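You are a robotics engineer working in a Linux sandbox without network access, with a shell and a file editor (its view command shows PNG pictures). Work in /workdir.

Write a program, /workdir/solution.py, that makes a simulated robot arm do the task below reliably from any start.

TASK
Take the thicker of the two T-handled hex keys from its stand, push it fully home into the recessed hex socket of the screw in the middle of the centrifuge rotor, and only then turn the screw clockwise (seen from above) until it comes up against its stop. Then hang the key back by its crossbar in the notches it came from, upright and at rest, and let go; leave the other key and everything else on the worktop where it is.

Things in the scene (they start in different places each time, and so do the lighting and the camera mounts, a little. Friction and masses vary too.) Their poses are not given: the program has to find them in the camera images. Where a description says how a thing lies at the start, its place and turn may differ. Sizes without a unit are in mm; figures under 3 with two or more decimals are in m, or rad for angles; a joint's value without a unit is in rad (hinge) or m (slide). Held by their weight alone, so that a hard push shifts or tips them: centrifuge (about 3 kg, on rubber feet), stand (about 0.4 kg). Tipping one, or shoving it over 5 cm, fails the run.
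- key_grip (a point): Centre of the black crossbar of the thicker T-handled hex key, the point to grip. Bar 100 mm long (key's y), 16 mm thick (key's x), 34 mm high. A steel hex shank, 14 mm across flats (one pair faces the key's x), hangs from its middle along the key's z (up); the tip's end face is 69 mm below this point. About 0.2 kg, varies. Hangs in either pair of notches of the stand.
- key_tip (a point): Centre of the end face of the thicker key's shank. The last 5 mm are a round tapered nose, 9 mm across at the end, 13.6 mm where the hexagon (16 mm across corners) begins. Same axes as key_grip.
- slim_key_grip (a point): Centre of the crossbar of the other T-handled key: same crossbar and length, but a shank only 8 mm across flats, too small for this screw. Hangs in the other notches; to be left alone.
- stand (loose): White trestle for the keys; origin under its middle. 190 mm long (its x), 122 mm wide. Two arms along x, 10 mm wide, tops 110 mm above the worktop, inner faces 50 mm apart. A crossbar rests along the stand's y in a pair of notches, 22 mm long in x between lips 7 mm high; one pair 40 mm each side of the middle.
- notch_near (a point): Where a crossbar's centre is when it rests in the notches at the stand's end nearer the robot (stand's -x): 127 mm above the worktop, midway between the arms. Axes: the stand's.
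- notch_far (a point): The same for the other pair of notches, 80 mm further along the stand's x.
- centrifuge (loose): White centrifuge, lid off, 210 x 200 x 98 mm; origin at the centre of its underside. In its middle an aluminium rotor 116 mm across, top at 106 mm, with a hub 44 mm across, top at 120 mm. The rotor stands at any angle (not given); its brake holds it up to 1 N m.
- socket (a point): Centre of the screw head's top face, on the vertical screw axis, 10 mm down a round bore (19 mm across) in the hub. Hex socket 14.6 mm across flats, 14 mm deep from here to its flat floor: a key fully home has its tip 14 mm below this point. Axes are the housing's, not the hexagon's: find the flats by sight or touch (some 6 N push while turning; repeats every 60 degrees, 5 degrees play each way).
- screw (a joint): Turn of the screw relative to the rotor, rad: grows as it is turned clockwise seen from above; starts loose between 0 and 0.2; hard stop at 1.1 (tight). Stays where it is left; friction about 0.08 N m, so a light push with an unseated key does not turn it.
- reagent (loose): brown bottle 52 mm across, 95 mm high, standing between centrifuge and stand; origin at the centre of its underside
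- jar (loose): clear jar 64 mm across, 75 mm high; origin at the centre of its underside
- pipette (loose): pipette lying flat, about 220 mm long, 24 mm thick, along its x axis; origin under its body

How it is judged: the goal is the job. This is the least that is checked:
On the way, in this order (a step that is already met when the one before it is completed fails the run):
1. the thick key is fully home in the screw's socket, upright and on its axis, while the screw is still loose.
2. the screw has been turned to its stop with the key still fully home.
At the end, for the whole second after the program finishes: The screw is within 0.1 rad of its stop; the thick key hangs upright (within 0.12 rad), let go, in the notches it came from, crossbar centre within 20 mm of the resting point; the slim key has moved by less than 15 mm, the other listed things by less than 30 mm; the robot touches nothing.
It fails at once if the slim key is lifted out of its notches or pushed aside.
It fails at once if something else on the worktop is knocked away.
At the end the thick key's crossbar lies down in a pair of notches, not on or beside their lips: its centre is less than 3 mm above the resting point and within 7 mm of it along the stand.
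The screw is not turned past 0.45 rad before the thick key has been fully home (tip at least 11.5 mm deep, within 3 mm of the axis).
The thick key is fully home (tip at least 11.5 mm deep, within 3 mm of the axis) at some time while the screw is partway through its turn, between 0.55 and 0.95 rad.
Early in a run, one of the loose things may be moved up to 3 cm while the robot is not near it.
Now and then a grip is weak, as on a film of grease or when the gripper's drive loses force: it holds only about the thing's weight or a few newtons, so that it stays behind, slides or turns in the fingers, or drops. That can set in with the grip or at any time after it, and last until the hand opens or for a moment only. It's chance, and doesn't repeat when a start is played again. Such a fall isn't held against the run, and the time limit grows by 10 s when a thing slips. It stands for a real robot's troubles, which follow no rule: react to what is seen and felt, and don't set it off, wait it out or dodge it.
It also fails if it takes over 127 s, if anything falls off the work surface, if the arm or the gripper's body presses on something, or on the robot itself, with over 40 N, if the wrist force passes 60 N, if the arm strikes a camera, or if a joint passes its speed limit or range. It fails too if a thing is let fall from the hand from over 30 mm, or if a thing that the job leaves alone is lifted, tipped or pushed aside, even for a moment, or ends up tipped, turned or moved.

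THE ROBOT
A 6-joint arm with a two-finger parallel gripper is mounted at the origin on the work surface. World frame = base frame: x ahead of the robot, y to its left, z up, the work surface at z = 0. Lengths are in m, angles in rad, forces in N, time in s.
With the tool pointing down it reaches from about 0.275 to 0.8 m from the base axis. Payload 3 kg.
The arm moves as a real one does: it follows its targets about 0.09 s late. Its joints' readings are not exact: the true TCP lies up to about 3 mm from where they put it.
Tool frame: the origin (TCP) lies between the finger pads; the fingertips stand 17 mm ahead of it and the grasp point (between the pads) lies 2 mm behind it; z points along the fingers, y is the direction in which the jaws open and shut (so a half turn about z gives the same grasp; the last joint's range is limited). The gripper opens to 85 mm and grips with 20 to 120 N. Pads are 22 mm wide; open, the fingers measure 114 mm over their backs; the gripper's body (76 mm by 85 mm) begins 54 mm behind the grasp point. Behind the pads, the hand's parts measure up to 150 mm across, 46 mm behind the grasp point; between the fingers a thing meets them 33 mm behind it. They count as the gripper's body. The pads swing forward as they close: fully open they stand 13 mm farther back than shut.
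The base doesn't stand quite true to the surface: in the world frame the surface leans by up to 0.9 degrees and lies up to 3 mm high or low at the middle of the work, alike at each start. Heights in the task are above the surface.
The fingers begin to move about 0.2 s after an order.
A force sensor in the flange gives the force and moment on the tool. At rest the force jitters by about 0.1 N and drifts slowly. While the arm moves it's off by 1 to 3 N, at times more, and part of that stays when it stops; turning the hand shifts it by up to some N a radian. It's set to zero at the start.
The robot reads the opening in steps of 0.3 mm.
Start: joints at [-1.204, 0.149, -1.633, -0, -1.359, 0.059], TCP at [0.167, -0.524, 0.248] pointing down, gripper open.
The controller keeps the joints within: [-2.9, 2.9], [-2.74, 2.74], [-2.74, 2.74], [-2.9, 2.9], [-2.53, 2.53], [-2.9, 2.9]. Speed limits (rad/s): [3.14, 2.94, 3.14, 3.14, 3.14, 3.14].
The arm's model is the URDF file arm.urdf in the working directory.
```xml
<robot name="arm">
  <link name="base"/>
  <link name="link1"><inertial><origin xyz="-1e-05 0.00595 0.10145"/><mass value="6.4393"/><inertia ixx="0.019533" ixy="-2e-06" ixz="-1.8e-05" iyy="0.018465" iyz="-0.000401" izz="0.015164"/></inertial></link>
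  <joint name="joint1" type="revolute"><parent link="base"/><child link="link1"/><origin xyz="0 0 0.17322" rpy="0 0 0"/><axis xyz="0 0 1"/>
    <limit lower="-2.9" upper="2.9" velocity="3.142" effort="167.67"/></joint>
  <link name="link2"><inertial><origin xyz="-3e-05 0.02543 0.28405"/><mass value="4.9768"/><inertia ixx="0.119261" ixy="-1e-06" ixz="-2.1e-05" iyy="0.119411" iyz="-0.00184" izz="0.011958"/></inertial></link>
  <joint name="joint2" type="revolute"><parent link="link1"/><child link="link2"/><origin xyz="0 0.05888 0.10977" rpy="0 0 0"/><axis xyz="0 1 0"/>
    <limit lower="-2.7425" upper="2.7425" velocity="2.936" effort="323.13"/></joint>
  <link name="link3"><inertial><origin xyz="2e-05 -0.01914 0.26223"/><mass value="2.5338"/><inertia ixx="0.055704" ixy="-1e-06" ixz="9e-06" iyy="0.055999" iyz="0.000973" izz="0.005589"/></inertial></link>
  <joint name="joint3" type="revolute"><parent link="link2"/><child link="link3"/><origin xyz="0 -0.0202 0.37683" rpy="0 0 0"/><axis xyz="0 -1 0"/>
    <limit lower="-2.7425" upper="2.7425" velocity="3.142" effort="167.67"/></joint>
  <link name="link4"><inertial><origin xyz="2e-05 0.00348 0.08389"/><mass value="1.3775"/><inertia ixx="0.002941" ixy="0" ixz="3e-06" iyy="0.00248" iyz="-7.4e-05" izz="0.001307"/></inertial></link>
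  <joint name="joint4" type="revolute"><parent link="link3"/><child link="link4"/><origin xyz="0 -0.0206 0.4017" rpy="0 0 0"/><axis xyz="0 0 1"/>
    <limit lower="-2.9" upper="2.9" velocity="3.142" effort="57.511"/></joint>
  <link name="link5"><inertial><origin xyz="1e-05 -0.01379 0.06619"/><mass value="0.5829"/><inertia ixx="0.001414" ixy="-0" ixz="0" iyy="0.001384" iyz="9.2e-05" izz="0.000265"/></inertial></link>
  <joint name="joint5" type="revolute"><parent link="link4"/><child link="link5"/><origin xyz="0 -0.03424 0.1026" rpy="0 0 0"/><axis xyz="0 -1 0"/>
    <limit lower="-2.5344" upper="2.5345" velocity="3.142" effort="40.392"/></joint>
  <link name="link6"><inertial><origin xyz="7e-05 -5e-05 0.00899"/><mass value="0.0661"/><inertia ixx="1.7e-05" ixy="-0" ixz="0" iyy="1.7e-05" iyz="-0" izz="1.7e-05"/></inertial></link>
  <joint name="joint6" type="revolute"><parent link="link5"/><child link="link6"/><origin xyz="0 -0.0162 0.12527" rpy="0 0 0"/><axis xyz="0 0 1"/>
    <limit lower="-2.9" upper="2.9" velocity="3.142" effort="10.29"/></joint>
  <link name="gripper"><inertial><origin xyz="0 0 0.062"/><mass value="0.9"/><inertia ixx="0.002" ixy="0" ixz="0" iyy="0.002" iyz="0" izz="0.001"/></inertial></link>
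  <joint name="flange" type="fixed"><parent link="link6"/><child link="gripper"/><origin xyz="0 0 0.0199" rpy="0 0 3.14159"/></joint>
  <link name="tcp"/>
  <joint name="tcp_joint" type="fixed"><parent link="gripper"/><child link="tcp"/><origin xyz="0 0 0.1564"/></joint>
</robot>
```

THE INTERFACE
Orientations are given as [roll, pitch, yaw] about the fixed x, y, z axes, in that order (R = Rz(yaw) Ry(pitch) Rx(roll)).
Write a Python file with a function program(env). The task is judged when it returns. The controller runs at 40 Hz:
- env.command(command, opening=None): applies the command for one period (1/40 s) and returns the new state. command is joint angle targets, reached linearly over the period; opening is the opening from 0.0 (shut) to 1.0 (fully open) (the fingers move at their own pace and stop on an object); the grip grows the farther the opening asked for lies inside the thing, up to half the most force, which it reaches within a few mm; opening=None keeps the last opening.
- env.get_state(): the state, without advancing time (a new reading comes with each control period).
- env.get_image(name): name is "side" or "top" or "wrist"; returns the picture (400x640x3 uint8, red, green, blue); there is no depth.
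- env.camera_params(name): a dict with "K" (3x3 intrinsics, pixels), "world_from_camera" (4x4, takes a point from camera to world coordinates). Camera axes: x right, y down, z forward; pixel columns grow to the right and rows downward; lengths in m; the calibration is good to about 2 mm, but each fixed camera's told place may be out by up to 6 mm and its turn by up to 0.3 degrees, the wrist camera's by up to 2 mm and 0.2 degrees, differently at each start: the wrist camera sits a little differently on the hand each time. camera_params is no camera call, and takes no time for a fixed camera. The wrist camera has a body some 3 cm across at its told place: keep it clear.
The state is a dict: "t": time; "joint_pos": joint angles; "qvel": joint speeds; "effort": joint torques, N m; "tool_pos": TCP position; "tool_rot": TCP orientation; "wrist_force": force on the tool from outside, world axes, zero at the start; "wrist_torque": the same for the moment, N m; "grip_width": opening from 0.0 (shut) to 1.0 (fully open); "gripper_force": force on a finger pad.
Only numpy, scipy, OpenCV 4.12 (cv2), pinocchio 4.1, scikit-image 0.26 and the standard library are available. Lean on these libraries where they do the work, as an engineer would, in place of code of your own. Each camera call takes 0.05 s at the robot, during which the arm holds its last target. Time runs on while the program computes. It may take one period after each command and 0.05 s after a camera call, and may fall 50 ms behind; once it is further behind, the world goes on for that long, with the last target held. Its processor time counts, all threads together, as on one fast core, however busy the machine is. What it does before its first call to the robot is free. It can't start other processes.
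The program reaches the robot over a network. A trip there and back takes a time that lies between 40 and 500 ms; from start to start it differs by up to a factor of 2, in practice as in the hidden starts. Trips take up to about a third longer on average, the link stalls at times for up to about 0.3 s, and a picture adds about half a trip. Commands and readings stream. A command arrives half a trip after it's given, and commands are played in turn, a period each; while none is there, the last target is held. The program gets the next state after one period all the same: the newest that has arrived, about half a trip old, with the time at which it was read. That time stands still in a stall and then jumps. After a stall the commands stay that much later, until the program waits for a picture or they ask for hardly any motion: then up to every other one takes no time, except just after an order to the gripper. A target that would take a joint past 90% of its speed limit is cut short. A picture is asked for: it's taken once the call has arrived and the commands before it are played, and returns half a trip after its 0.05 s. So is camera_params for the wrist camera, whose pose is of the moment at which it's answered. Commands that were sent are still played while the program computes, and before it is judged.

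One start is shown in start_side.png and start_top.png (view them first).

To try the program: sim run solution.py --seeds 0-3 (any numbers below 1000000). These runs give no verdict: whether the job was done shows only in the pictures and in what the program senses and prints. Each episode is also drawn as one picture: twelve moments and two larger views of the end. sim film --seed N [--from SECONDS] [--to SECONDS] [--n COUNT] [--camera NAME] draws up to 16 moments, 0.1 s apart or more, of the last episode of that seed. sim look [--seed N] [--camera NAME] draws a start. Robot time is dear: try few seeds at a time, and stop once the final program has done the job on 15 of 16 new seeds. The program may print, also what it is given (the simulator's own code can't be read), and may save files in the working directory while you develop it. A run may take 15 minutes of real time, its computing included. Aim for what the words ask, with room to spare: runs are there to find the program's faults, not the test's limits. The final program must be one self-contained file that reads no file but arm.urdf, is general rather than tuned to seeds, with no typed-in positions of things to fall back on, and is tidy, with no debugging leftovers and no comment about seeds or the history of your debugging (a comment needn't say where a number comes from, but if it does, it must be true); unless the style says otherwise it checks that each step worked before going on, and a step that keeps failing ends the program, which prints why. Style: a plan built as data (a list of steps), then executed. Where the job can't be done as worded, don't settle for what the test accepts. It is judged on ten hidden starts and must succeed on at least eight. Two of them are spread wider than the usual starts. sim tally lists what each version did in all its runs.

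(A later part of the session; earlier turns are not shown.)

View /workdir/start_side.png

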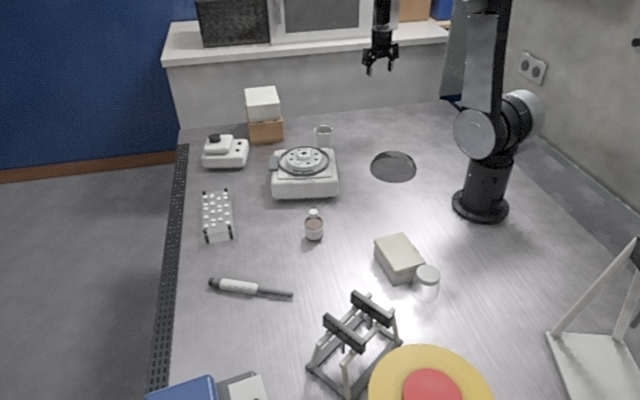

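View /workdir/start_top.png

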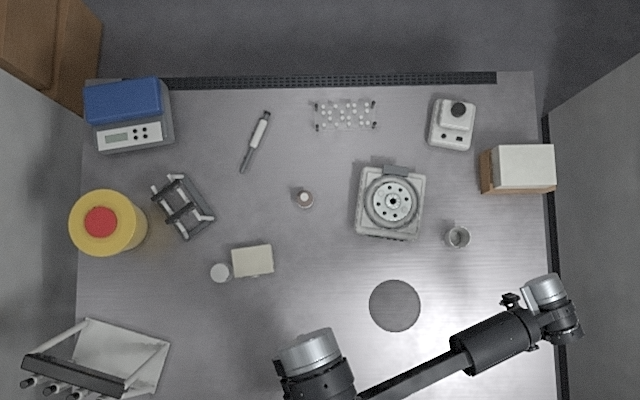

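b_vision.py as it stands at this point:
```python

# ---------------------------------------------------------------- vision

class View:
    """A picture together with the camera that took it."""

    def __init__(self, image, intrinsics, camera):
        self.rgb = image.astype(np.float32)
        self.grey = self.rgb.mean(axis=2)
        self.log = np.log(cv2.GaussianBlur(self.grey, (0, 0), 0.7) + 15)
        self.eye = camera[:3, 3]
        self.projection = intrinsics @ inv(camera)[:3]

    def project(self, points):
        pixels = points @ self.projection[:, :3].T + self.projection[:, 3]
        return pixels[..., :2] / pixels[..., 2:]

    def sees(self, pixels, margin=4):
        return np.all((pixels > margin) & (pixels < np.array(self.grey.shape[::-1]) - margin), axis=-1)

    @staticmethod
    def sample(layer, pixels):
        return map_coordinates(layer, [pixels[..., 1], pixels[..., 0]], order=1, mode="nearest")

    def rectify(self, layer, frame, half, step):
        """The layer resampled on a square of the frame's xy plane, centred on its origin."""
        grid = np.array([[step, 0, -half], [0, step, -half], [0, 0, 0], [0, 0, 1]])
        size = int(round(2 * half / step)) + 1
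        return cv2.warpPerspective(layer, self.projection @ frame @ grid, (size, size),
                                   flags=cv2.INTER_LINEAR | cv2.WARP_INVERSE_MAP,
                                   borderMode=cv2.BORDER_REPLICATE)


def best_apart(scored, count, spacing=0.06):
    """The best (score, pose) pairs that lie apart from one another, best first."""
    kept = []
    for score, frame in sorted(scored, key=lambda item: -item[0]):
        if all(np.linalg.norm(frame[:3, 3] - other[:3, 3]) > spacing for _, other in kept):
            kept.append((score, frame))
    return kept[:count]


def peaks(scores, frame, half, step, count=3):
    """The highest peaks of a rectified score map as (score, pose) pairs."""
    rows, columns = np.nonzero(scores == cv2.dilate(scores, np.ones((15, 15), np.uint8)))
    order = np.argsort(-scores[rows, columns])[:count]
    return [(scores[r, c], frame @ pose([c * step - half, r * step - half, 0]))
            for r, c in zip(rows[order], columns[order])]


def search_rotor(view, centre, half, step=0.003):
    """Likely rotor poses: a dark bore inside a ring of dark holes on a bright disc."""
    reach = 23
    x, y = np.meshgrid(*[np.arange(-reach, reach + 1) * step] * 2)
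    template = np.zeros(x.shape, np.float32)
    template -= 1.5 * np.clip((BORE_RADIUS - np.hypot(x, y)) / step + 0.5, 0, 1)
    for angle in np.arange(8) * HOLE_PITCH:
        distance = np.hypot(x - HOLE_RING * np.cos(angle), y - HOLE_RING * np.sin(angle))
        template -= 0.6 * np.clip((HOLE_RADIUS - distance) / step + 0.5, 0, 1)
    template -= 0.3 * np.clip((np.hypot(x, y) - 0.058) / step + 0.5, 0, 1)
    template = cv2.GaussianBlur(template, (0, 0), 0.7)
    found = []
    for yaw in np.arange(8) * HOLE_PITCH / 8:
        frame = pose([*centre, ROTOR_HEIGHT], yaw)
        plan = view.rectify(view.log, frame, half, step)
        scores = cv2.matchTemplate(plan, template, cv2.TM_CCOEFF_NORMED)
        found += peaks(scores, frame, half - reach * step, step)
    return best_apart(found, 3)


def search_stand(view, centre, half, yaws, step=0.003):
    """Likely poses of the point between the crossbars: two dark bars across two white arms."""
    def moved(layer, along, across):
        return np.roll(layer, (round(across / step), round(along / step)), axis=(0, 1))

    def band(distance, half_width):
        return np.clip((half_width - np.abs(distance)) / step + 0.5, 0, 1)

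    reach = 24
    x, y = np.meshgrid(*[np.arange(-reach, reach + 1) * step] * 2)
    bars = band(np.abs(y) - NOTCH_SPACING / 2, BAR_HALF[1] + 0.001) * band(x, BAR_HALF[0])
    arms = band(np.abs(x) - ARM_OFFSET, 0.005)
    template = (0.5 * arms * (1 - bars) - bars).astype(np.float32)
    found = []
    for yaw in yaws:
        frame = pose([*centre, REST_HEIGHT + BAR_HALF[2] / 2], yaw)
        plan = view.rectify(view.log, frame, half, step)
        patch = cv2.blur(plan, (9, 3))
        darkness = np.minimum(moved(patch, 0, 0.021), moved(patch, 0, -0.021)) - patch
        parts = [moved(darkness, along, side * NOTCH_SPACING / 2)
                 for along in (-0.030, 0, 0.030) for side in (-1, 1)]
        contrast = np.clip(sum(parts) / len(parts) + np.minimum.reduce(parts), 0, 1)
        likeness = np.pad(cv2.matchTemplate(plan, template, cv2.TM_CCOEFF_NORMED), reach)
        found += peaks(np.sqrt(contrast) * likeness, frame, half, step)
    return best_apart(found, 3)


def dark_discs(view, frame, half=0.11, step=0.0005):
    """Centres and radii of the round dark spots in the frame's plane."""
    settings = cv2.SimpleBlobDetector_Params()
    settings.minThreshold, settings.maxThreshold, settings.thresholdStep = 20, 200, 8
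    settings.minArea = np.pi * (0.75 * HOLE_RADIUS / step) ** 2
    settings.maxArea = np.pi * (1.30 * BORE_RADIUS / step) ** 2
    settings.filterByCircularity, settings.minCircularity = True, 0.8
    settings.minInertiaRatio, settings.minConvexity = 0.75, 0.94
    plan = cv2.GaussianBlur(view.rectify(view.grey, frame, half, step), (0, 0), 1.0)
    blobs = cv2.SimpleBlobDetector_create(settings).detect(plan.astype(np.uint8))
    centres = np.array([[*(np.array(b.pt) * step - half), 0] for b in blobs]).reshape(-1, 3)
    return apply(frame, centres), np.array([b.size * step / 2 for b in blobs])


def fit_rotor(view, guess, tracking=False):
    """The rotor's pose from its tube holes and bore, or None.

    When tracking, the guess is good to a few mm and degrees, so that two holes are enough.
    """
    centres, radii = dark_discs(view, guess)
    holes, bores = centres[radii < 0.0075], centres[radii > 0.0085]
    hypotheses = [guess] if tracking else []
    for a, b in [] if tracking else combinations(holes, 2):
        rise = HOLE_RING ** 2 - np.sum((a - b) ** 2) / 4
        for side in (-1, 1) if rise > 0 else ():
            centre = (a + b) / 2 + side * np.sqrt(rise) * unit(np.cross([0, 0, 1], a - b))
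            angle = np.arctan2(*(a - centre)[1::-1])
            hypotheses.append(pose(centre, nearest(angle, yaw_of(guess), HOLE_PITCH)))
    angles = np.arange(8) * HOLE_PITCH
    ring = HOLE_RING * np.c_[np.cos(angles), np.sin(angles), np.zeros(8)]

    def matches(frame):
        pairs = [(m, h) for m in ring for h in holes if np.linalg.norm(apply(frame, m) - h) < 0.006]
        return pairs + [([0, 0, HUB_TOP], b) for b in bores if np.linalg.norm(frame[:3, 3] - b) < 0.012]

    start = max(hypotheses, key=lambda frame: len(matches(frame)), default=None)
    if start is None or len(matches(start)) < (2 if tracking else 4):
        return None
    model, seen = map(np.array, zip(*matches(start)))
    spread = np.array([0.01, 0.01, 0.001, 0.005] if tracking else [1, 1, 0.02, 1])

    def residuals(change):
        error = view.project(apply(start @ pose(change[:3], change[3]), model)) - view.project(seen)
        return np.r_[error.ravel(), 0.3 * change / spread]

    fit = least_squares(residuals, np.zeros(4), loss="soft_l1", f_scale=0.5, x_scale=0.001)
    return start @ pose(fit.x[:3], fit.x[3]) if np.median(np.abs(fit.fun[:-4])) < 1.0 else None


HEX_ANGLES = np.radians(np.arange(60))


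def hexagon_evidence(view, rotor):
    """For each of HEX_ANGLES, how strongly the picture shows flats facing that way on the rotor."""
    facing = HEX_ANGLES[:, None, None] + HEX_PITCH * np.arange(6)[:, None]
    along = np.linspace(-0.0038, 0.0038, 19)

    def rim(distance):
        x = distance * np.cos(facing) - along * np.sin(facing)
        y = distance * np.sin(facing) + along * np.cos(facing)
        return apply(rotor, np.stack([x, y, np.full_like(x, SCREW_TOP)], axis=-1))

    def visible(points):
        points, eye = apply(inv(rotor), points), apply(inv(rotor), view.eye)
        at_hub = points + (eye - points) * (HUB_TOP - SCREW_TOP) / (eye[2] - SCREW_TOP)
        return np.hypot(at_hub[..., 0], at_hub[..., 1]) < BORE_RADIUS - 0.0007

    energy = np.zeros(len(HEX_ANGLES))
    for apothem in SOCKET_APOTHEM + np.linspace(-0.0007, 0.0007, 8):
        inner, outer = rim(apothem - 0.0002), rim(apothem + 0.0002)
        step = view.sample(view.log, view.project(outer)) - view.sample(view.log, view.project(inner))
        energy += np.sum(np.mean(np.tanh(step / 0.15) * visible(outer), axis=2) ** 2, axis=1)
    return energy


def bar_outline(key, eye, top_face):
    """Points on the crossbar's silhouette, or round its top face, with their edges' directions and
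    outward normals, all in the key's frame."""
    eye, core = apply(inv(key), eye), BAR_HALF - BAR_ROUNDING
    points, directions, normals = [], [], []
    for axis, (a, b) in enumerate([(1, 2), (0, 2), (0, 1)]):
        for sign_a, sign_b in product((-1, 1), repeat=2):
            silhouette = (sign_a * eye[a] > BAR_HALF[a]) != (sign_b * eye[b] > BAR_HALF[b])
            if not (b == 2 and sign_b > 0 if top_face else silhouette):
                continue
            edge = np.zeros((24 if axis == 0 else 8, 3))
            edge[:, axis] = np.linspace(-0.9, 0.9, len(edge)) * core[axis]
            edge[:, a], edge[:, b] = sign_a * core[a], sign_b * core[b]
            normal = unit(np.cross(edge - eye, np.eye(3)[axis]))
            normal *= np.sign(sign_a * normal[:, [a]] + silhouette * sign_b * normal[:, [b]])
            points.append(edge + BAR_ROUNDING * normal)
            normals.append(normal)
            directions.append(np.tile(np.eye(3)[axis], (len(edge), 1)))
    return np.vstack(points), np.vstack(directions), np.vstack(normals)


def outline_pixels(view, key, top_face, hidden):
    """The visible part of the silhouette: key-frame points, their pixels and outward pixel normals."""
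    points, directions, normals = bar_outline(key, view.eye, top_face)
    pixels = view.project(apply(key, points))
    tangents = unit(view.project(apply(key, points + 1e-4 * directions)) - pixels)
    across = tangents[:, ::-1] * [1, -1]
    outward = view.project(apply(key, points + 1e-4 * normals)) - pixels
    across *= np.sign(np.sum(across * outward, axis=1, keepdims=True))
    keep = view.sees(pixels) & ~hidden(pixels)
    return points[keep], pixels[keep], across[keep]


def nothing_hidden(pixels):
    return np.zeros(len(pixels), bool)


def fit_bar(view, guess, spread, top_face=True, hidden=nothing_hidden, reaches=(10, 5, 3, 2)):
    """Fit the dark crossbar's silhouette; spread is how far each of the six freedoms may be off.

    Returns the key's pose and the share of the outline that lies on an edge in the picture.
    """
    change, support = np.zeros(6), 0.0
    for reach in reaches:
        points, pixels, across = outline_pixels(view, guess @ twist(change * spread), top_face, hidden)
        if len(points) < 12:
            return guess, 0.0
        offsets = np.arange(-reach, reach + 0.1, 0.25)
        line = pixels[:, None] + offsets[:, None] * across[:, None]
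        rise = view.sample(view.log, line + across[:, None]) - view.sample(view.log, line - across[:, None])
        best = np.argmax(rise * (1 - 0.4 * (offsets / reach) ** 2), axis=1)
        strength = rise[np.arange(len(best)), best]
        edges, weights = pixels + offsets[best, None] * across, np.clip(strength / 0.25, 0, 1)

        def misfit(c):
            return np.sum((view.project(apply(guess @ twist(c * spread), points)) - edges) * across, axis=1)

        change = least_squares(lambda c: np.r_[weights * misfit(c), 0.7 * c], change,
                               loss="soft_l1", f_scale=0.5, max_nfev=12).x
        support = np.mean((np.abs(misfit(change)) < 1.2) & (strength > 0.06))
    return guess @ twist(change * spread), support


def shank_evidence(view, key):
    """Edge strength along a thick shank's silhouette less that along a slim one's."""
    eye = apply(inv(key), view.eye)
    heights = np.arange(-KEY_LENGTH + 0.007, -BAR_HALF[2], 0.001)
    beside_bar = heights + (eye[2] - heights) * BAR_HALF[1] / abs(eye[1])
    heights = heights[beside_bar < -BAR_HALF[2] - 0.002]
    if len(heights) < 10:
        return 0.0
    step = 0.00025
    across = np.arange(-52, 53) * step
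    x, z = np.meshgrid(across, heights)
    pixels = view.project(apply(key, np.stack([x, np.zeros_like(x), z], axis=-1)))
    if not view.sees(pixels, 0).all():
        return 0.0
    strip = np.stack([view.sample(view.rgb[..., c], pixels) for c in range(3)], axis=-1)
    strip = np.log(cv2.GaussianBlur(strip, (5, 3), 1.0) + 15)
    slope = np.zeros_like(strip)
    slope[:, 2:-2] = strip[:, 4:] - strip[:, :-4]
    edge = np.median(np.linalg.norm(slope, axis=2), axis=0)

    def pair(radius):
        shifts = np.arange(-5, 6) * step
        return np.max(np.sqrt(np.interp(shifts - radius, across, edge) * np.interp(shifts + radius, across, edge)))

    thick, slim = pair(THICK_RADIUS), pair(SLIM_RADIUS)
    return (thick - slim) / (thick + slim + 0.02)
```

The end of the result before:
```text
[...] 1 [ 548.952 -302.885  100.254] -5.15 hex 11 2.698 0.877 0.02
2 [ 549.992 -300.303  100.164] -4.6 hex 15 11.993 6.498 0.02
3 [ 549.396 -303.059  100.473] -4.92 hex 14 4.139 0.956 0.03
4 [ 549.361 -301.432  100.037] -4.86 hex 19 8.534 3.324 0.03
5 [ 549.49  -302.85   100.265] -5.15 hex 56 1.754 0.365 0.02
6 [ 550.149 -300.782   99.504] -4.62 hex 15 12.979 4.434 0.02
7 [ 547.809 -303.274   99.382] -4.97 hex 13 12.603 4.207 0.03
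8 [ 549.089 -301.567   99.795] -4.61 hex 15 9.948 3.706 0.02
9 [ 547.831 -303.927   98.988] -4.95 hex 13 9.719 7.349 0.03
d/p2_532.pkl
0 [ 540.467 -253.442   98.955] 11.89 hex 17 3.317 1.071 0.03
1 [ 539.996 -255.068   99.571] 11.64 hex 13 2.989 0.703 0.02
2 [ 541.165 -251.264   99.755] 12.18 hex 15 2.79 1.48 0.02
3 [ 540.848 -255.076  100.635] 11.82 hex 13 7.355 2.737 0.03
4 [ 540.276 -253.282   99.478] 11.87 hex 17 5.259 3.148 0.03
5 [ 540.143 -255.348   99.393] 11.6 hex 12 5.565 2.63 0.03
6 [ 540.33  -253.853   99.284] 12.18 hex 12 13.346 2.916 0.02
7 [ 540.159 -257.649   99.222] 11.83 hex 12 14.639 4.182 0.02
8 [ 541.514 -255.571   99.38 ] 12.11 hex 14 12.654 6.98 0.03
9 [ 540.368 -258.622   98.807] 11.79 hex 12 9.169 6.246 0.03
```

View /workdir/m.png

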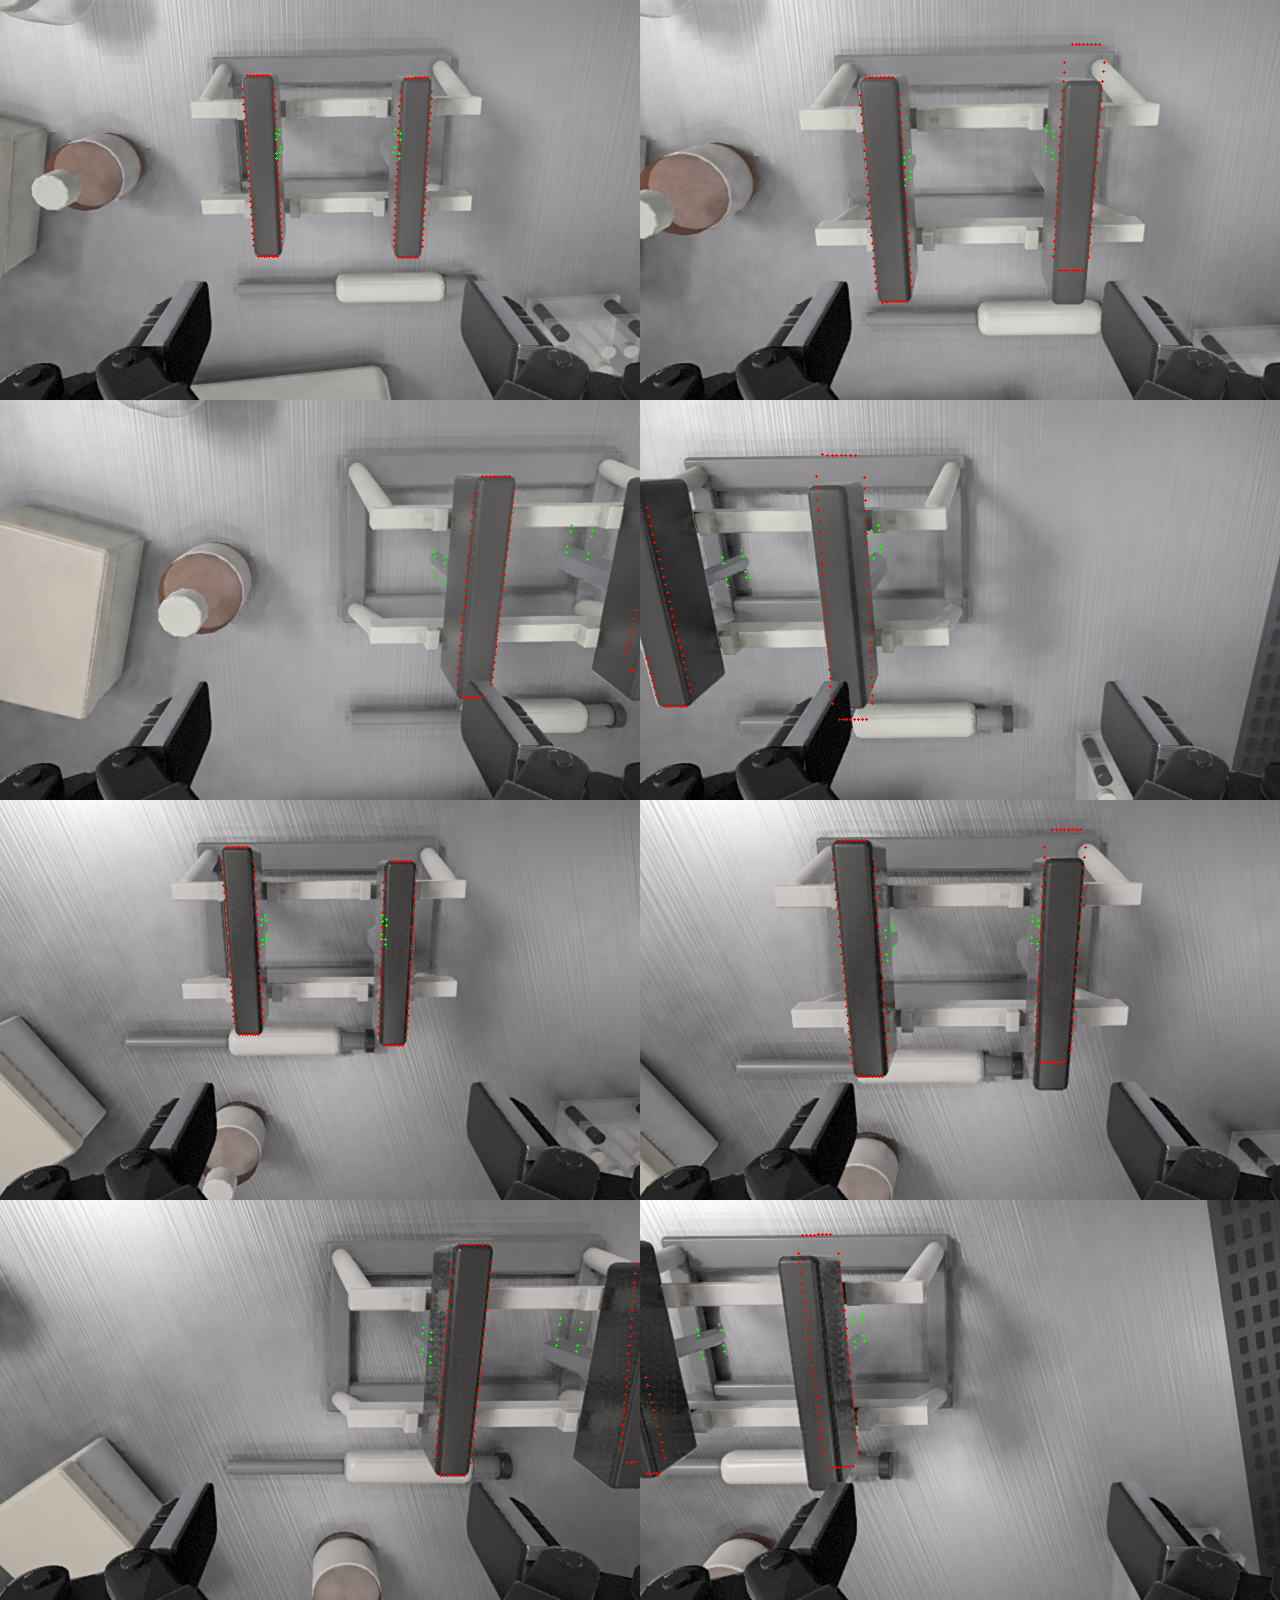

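```bash
cd /workdir; python - <<'E'
s=open('b_vision.py').read()
s=s.replace("np.zeros((24 if axis == 0 else 8, 3))","np.zeros((24 if axis == 0 else 12, 3))")
s=s.replace('''def fit_bar(''','''def edge_rise(view, pixels, across):
    """How much brighter the picture is just outside the pixels than just inside."""
    return view.sample(view.log, pixels + across) - view.sample(view.log, pixels - across)


def search_bar(view, guess, ranges, top_face=True, hidden=nothing_hidden):
    """The best match to the crossbar's outline over a grid of shifts of the guess, and its score."""
    points, _, across = outline_pixels(view, guess, top_face, hidden)
    if len(points) < 12:
        return guess, 0.0
    shifts = np.array(list(product(*ranges)))
    pixels = view.project(apply(guess, points + shifts[:, None]))
    scores = np.mean(np.tanh(edge_rise(view, pixels, 2 * across) / 0.4), axis=1)
    return guess @ pose(shifts[np.argmax(scores)]), scores.max()


def fit_bar(''').replace("reaches=(10, 5, 3, 2)","reaches=(5, 3, 2)")
s=s.replace("rise = view.sample(view.log, line + across[:, None]) - view.sample(view.log, line - across[:, None])","rise = edge_rise(view, line, across[:, None])")
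s=s.replace("def shank_evidence",'''def span(limit, step):
    return np.arange(-limit, limit + step / 2, step)


def fit_hanging_key(view, guess, slack):
    """The pose of a key hanging near the guess (slack: how near, along x, y, z), or None."""
    start, _ = search_bar(view, guess, [span(slack[0], 0.001), span(slack[1], 0.001), span(slack[2], 0.002)])
    key, support = fit_bar(view, start, np.array([0.003, 0.003, slack[2] / 3 + 0.0003, 0.001, 0.001, 0.05]))
    return key if support > 0.65 else None


def shank_evidence''')
s=s.replace("np.arange(-5, 6) * step","span(0.0015, step)")
open('b_vision.py','w').write(s)
E
cat > c_robot.py <<'E'

# ---------------------------------------------------------------- robot

PERIOD = 1 / 40
JOINT_LIMITS = np.array([2.9, 2.74, 2.74, 2.9, 2.53, 2.9]) - 0.03
FULL_OPENING = 0.085
TOOL_IN_HAND = pose(roll=np.pi)


class Robot:
    """Cartesian motion, wrist pictures and a force reading with the sensor's bias taken out."""

    def __init__(self, env):
        self.env = env
        self.state = env.get_state()
        self.model = pin.buildModelFromUrdf("arm.urdf")
        self.data = self.model.createData()
        self.tcp = self.model.getFrameId("tcp")
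        self.joints = np.array(self.state["joint_pos"])
        self.target = self.forward(self.joints)
        wrist = env.camera_params("wrist")
        self.intrinsics = np.array(wrist["K"])
        self.camera = inv(self.target) @ np.array(wrist["world_from_camera"])
        self.readings = deque(maxlen=4)
        self.free_readings = []
        self.bias, self.zero = np.zeros((3, 6)), np.zeros(6)

    def forward(self, joints):
        pin.framesForwardKinematics(self.model, self.data, np.asarray(joints))
        return self.data.oMf[self.tcp].homogeneous @ TOOL_IN_HAND

    def inverse(self, hand, joints):
        joints = joints.copy()
        for _ in range(30):
            now = self.forward(joints)
            error = np.r_[hand[:3, 3] - now[:3, 3], pin.log3(hand[:3, :3] @ now[:3, :3].T)]
            if np.abs(error).max() < 1e-6 and np.all(np.abs(joints) < JOINT_LIMITS):
                return joints
            jacobian = pin.computeFrameJacobian(self.model, self.data, joints, self.tcp,
                                                pin.LOCAL_WORLD_ALIGNED)
            joints += np.linalg.lstsq(jacobian, error, rcond=1e-4)[0]
        raise StepFailed(f"the hand cannot reach {hand[:3, 3].round(3)}")

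    @property
    def hand(self):
        return self.forward(self.state["joint_pos"])

    @property
    def width(self):
        return self.state["grip_width"] * FULL_OPENING

    def step(self, hand, width=None):
        """Command the hand's pose for one period."""
        self.joints, self.target = self.inverse(hand, self.joints), hand
        self.state = self.env.command(self.joints, None if width is None else width / FULL_OPENING)
        self.readings.append((yaw_of(self.hand), *self.state["wrist_force"], *self.state["wrist_torque"]))

    def hold(self, seconds, width=None):
        for _ in range(round(seconds / PERIOD)):
            self.step(self.target, width)

    def wrist_yaw(self, hand, joints):
        """The hand's yaw, unwound so that the last joint stays within half a turn of zero."""
        return nearest(yaw_of(hand), np.arctan2(hand[1, 3], hand[0, 3]) - joints)

    def move(self, goal, speed=0.35, acceleration=0.7, width=None):
        """Move the hand smoothly along a straight line."""
        start = self.target
        yaw, goal_yaw = self.wrist_yaw(start, self.joints[5]), self.wrist_yaw(goal, 0.0)
        lean = pose(yaw=-yaw)[:3, :3] @ start[:3, :3]
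        turn = pin.log3(lean.T @ pose(yaw=-goal_yaw)[:3, :3] @ goal[:3, :3])
        distance = np.linalg.norm(goal[:3, 3] - start[:3, 3])
        angle = abs(goal_yaw - yaw) + np.linalg.norm(turn)
        seconds = max(1.875 * distance / speed, np.sqrt(5.8 * distance / acceleration),
                      1.875 * angle / 1.7, np.sqrt(5.8 * angle / 4.0), 0.2)
        for u in np.linspace(0, 1, int(seconds / PERIOD) + 1)[1:]:
            u = u ** 3 * (10 - 15 * u + 6 * u ** 2)
            hand = pose(start[:3, 3] + u * (goal[:3, 3] - start[:3, 3]), yaw + u * (goal_yaw - yaw))
            hand[:3, :3] = hand[:3, :3] @ lean @ pin.exp3(u * turn)
            self.step(hand, width)

    def rise_to(self, height, **pace):
        if self.target[2, 3] < height - 0.001:
            self.move(shifted(self.target, [0, 0, height - self.target[2, 3]]), **pace)

    def set_fingers(self, width):
        """Open or close, and wait until the fingers have stopped."""
        since, widths = self.state["t"], deque(maxlen=8)
        while self.state["t"] < since + 3.0:
            before = self.state["t"]
            self.step(self.target, width)
            if self.state["t"] > before:
                widths.append(self.width)
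            arrived = abs(self.width - width) < 0.002 or self.state["gripper_force"] > 10
            if arrived and len(widths) == widths.maxlen and np.ptp(widths) < 0.0007:
                return

    def look(self, settle=0.2):
        self.hold(settle)
        image = self.env.get_image("wrist")
        self.state = self.env.get_state()
        return View(image, self.intrinsics, self.hand @ self.camera)

    def look_fixed(self, name):
        image, camera = self.env.get_image(name), self.env.camera_params(name)
        return View(image, np.array(camera["K"]), np.array(camera["world_from_camera"]))

    @staticmethod
    def harmonics(yaws):
        return np.stack([np.ones_like(yaws), np.cos(yaws), np.sin(yaws)], axis=-1)

    def learn_bias(self):
        """With the hand empty and free: fit how the force sensor's offset turns with the hand."""
        self.hold(0.1)
        self.free_readings += self.readings
        readings = np.array(self.free_readings)
        self.bias = np.linalg.lstsq(self.harmonics(readings[:, 0]), readings[:, 1:], rcond=0.02)[0]

    def tare(self):
        self.hold(0.3)
        self.zero = self.zero + self.wrench

    @property
    def wrench(self):
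        """Force and moment on the tool since the last tare, world axes."""
        readings = np.array(self.readings)
        return np.mean(readings[:, 1:] - self.harmonics(readings[:, 0]) @ self.bias, axis=0) - self.zero

E
cat > d_job.py <<'E'

# ---------------------------------------------------------------- the job

WORKSPACE_CENTRE, WORKSPACE_HALF = (0.45, 0.0), 0.62    # the square the overhead camera searches
TRAVEL_HEIGHT = 0.245
APPROACH_WIDTH = 0.042
GRASP_POINT = pose([0, 0, 0.002])


def dead_zone(vector, size):
    length = np.linalg.norm(vector)
    return vector * max(0.0, 1 - size / max(length, 1e-9))


class Job:
    """What is known about the scene, and the steps that act on it."""

    def __init__(self, robot):
        self.robot = robot
        self.rotor_guesses, self.stand_guesses = [], []
        self.rotor = self.flats = None      # the rotor's pose; which way on it the socket's flats face
        self.rest = self.slim = None        # where the two keys hang
        self.key = None                     # where the thick key was last let go
        self.grip = None                    # the thick key's pose in the hand

    def say(self, text):
        print(f"[{self.robot.state['t']:5.1f} s] {text}")

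    # -- helpers

    def camera_over(self, point, yaw, height, ahead):
        """The hand pose that puts the camera a given way ahead of the point."""
        camera = self.robot.camera[:3, 3]
        return pose([point[0], point[1], height], yaw) @ pose([ahead - camera[0], -camera[1], 0])

    @staticmethod
    def handy_yaw(frame, period, wrist=0.9):
        """Of the frame's equivalent yaws, the one that keeps the last joint well within its range."""
        return nearest(yaw_of(frame), np.arctan2(frame[1, 3], frame[0, 3]) + wrist, period)

    def key_view(self, key):
        return self.camera_over(key[:3, 3], self.handy_yaw(key, np.pi), key[2, 3] + 0.075, 0.030)

    def finger_mask(self, view):
        edge = view.project(apply(self.robot.hand, [0.017, 0, 0.017]))[1]
        return lambda pixels: pixels[:, 1] > edge

    def see_grip(self, view):
        hand, hidden = self.robot.hand, self.finger_mask(view)
        spread = np.array([0.003, 0.002, 0.003, 0.002, 0.005, 0.01])
        start, _ = search_bar(view, hand @ self.grip, [span(0.004, 0.0005), span(0.003, 0.0005), [0]], False, hidden)
        key, support = fit_bar(view, start, spread, False, hidden)
        grip = inv(hand) @ key
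        self.say(f"grip {(grip[:3, 3] * 1e3).round(2)} {np.degrees(pin.rpy.matrixToRpy(grip[:3, :3])).round(2)} {support:.2f} w {self.robot.width*1e3:.1f} f {self.robot.state['gripper_force']:.1f}")
        return grip

    def tip(self, hand):
        return apply(hand @ self.grip, [0, 0, -KEY_LENGTH])

    def depth(self, hand):
        """How far the key's tip is below the screw's top."""
        return self.rotor[2, 3] + SCREW_TOP - self.tip(hand)[2]

    def hand_for_depth(self, yaw, depth):
        return pose(apply(self.rotor, [0, 0, SCREW_TOP - depth + KEY_LENGTH]), yaw) @ inv(self.grip)

    def comply(self, sink=0.0, spin=0.0):
        """One period of sinking and spinning about the key's shank while giving way sideways."""
        robot = self.robot
        slide = 0.00025 * dead_zone(robot.wrench[:2], 2.0)
        slide *= min(1.0, 0.003 / max(np.linalg.norm(slide), 1e-9))
        tip = self.tip(robot.target)
        robot.step(pose(tip + np.r_[slide, -sink] * PERIOD, spin * PERIOD) @ pose(-tip) @ robot.target)

    # -- steps

    def survey(self):
        view = self.robot.look_fixed("top")
        self.rotor_guesses = [f for _, f in search_rotor(view, WORKSPACE_CENTRE, WORKSPACE_HALF)]
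        self.stand_guesses = [f for _, f in search_stand(view, WORKSPACE_CENTRE, WORKSPACE_HALF,
                                                         np.radians(np.arange(0, 180, 6)))]

    def inspect_socket(self):
        robot = self.robot
        rotor = self.rotor_guesses.pop(0)
        bearing = np.arctan2(rotor[1, 3], rotor[0, 3])
        robot.learn_bias()
        robot.rise_to(TRAVEL_HEIGHT)
        robot.move(self.camera_over(rotor[:3, 3], bearing - 0.5, 0.21, 0.035), width=APPROACH_WIDTH)
        rotor = fit_rotor(robot.look(), rotor)
        evidence = np.zeros(len(HEX_ANGLES))
        for turn in (-0.3, 0.7, 1.7):
            if rotor is None:
                raise StepFailed("no rotor under the wrist camera")
            robot.move(self.camera_over(rotor[:3, 3], bearing + turn, rotor[2, 3] + 0.055, 0.012))
            view = robot.look()
            robot.learn_bias()
            rotor = fit_rotor(view, rotor)
            if rotor is not None:
                evidence += hexagon_evidence(view, rotor)
                self.rotor = rotor
                self.say(f"{rotor[:3, 3] * 1e3} {hexagon_evidence(view, rotor).argmax()}")
        self.flats = HEX_ANGLES[np.argmax(evidence)]
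        self.say(f"flats {np.argmax(evidence)}")

    def identify_keys(self):
        robot = self.robot
        guess = self.stand_guesses.pop(0)
        yaw = self.handy_yaw(guess, np.pi)
        robot.move(self.camera_over(guess[:3, 3], yaw, 0.23, 0.030))
        view = robot.look()
        robot.learn_bias()
        _, middle = search_stand(view, guess[:2, 3], 0.135, yaw + span(0.2, 0.05))[0]
        keys = [fit_hanging_key(view, middle @ pose([0, side * NOTCH_SPACING / 2, -BAR_HALF[2] / 2]),
                                [0.016, 0.007, 0.012]) for side in (-1, 1)]
        if any(key is None for key in keys):
            raise StepFailed("no pair of crossbars under the wrist camera")
        self.say(f"{[key[:3, 3] * 1e3 for key in keys]}")
        yaw = self.handy_yaw(keys[0], np.pi)
        evidence = np.zeros(2)
        for far in (0, 1):
            point = keys[far][:3, 3] + 1.3 * (keys[1 - far][:3, 3] - keys[far][:3, 3])
            robot.move(self.camera_over(point, yaw, point[2] + 0.075, 0.022))
            view = robot.look()
            key = fit_hanging_key(view, keys[far], [0.004, 0.003, 0.0])
            evidence[far] += shank_evidence(view, keys[far] if key is None else key)
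        self.say(f"shanks {evidence}")
        self.rest, self.slim = keys[np.argmax(evidence)], keys[np.argmin(evidence)]
        self.key = self.rest

    def take_key(self):
        robot = self.robot
        robot.move(self.key_view(self.key), width=APPROACH_WIDTH)
        key = fit_hanging_key(robot.look(), self.key, [0.01, 0.01, 0.004])
        if key is None:
            raise StepFailed("the key is not where it was")
        self.say(f"key {key[:3, 3] * 1e3}")
        key = pose(key[:3, 3], self.handy_yaw(key, np.pi))
        hand = key @ inv(GRASP_POINT)
        robot.move(shifted(hand, [0, 0, 0.045]), acceleration=0.4)
        robot.move(hand, acceleration=0.3)
        self.grip = GRASP_POINT
        self.see_grip(robot.look())
        robot.set_fingers(0.0)
        self.grip = self.see_grip(robot.look(0))
        self.rest = key
        robot.rise_to(TRAVEL_HEIGHT, acceleration=0.4)
        self.grip = self.see_grip(robot.look())

    def hover(self):
        robot = self.robot
        yaw = self.handy_yaw(self.rotor @ pose(yaw=self.flats + np.pi / 2), HEX_PITCH, 1.3)
        hand = self.hand_for_depth(yaw, -0.020)
        robot.move(shifted(hand, [0, 0, TRAVEL_HEIGHT - hand[2, 3]]))
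        for height in (0.025, 0.015):
            robot.move(self.hand_for_depth(yaw, -height), acceleration=0.3)
            view = robot.look()
            self.grip = self.see_grip(view)
            rotor = fit_rotor(view, self.rotor, tracking=True)
            if rotor is None:
                raise StepFailed("rotor lost")
            self.say(f"rotor {rotor[:3, 3] * 1e3} {(rotor - self.rotor)[:3, 3] * 1e3}")
            self.rotor = rotor
        robot.move(self.hand_for_depth(yaw, -0.013), acceleration=0.3)

    def insert(self):
        robot = self.robot
        robot.tare()
        pressed = 0
        while pressed < 20:
            push = robot.wrench[2]
            self.comply(sink=np.clip(0.0004 * (7.0 - push), -0.003, 0.003))
            pressed = pressed + 1 if push > 5 else 0
            if self.depth(robot.target) > 0.022:
                raise StepFailed("no floor")
        self.say(f"depth {self.depth(robot.hand) * 1e3:.1f} {robot.wrench}")
        view = robot.look(0)
        self.see_grip(view)
        if self.depth(robot.hand) < 0.0105:
            raise StepFailed("not home")

    def turn(self):
        robot = self.robot
        start = yaw_of(robot.target)
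        while robot.wrench[5] < 0.4:
            turned = nearest(start - yaw_of(robot.target), 0.5)
            if turned > 1.45:
                raise StepFailed("no stop")
            self.comply(sink=np.clip(0.0002 * (4.0 - robot.wrench[2]), -0.002, 0.0005), spin=-0.3 if turned < 0.8 else -0.1)
        self.say(f"turned {start - yaw_of(robot.hand):.3f} {robot.wrench}")
        robot.hold(0.5)
        self.see_grip(robot.look(0))
        for _ in range(20):
            self.comply(spin=0.2)

    def withdraw(self):
        robot = self.robot
        while self.depth(robot.target) > -0.012:
            self.comply(sink=-0.012)
        robot.rise_to(TRAVEL_HEIGHT, acceleration=0.4)
        self.grip = self.see_grip(robot.look())

    def hang(self):
        robot = self.robot
        hand = self.rest @ inv(self.grip)
        robot.move(shifted(hand, [0, 0, TRAVEL_HEIGHT - hand[2, 3]]))
        self.see_grip(robot.look())
        robot.move(shifted(hand, [0, 0, 0.012]), acceleration=0.3)
        self.see_grip(robot.look())
        robot.tare()
        while robot.wrench[2] < 3 and robot.target[2, 3] > hand[2, 3] - 0.005:
            self.comply(sink=0.004)
        self.say(f"touch {(robot.hand - hand)[:3, 3] * 1e3}")
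        robot.move(robot.hand)
        robot.set_fingers(APPROACH_WIDTH)
        robot.rise_to(hand[2, 3] + 0.05)
        robot.move(self.key_view(self.rest))
        key = fit_hanging_key(robot.look(), self.rest, [0.01, 0.01, 0.008])
        self.say(f"final {(inv(self.rest) @ key)[:3, 3] * 1e3}")


def program(env):
    job = Job(Robot(env))
    for step in (job.survey, job.inspect_socket, job.identify_keys, job.take_key, job.hover, job.insert, job.turn, job.withdraw, job.hang):
        job.say(step.__name__)
        step()
E
cat > z_dev.py <<'E'

import pickle, traceback, os
_program = program
class Rec:
    def __init__(s, env): s.e=env; s.log=[]; s.im=[]; s.cams={}
    def get_state(s): return s.e.get_state()
    def command(s,q,o=None):
        st=s.e.command(q,o); s.log.append((np.array(q),o,st)); return st
    def get_image(s,n):
        im=s.e.get_image(n); s.im.append((n,im,s.e.get_state())); return im
    def camera_params(s,n):
        s.cams[n]=s.e.camera_params(n); return s.cams[n]
_step=Robot.step
EXTRA=[]
def _st(self,hand,width=None):
    _step(self,hand,width); EXTRA.append((self.target[:3,3].copy(),self.wrench))
Robot.step=_st
def program(env):
    np.set_printoptions(precision=2,suppress=True)
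    r=Rec(env); s0=env.get_state()
    try: _program(r)
    except Exception: print(traceback.format_exc())
    name='d/r_%04d.pkl'%(int(abs(r.cams['top']['world_from_camera'][0][3])*1e6)%10000); print(name)
    pickle.dump(dict(log=r.log,im=r.im,cams=r.cams,s0=s0,extra=EXTRA),open(name,'wb'))
E
cat > mk.sh <<'E'
cat a_head.py b_vision.py c_robot.py d_job.py > solution.py; cat solution.py z_dev.py > dev.py
E
sh mk.sh; sim run dev.py --seeds 0-1
```

```text
seed 0: ran (15.68 s, 0.42 s of it while the program computed)
  peaks (forces smoothed over 0.04 s; joint_speed as a share of its limit): {'wrist_N': 1.39, 'joint_speed': 0.54}
  printed:
    [  0.0 s] survey
    [  0.0 s] inspect_socket
    [  5.9 s] [ 523.57 -316.85   99.8 ] 34
    [  8.0 s] [ 522.88 -320.44   98.87] 34
    [ 10.1 s] [ 524.63 -319.52   99.43] 37
    [ 10.1 s] flats 35
    [ 10.1 s] identify_keys
    Traceback (most recent call last):
      File "/workdir/dev.py", line 751, in program
        try: _program(r)
             ~~~~~~~~^^^
      File "/workdir/dev.py", line 730, in program
        step()
        ~~~~^^
      File "/workdir/dev.py", line 621, in identify_keys
        raise StepFailed("no pair of crossbars under the wrist camera")
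    program.StepFailed: no pair of crossbars under the wrist camera
    
    d/r_0136.pkl
seed 1: ran (52.45 s, 0.44 s of it while the program computed)
  peaks (forces smoothed over 0.04 s; joint_speed as a share of its limit): {'wrist_N': 13.4, 'joint_speed': 0.54}
  printed:
    [  0.0 s] survey
    [  0.0 s] inspect_socket
    [  6.3 s] [ 533.17 -129.81  100.71] 21
    [  8.3 s] [ 534.08 -129.9   102.06] 22
    [ 10.4 s] [ 532.33 -131.8   101.41] 21
    [ 10.4 s] flats 21
    [ 10.4 s] identify_keys
    [ 13.2 s] [array([613.54, 203.18, 121.71]), array([532.62, 204.43, 122.31])]
    [ 16.7 s] shanks [-0.03 -0.77]
    [ 16.7 s] take_key
    [ 17.9 s] key [612.52 203.72 122.02]
    [ 20.4 s] grip [-2.82 -1.05 -2.46] [ 0.04 -0.42 -0.04] 0.96 w 42.1 f 0.0
    [ 21.9 s] grip [-2.91  1.12 -2.96] [ 0.02 -0.38  0.37] 0.98 w 15.3 f 59.6
    [ 24.0 s] grip [-4.35  1.19 -0.85] [ 0.04 -0.34  0.24] 0.74 w 15.3 f 58.5
    [ 24.0 s] hover
    [ 27.6 s] grip [-2.81  1.1  -2.72] [ 0.07 -0.92  0.43] 0.98 w 15.3 f 58.6
    [ 27.6 s] rotor [ 531.96 -130.48  100.89] [-0.37  1.32 -0.52]
    [ 28.8 s] grip [-2.88  1.05 -2.97] [ 0.09 -1.21  0.48] 0.98 w 15.3 f 58.6
    [ 28.8 s] rotor [ 532.74 -130.11  101.34] [0.78 0.37 0.45]
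    [ 28.9 s] insert
    [ 41.1 s] depth 13.8 [-1.32 -2.19 11.38 -0.54  0.39  0.01]
    [ 41.6 s] grip [-2.93  1.09 -3.04] [ 0.1  -1.38  0.42] 0.92 w 15.3 f 60.1
    [ 41.6 s] turn
    Traceback (most recent call last):
      File "/workdir/dev.py", line 751, in program
        try: _program(r)
             ~~~~~~~~^^^
      File "/workdir/dev.py", line 730, in program
        step()
        ~~~~^^
      File "/workdir/dev.py", line 692, in turn
        raise StepFailed("no stop")
    program.StepFailed: no stop
    
    d/r_2650.pkl
seed 0 drawn, picture: /workdir/pics/film_8_0.png
seed 1 drawn, picture: /workdir/pics/film_8_1.png
2 run
```

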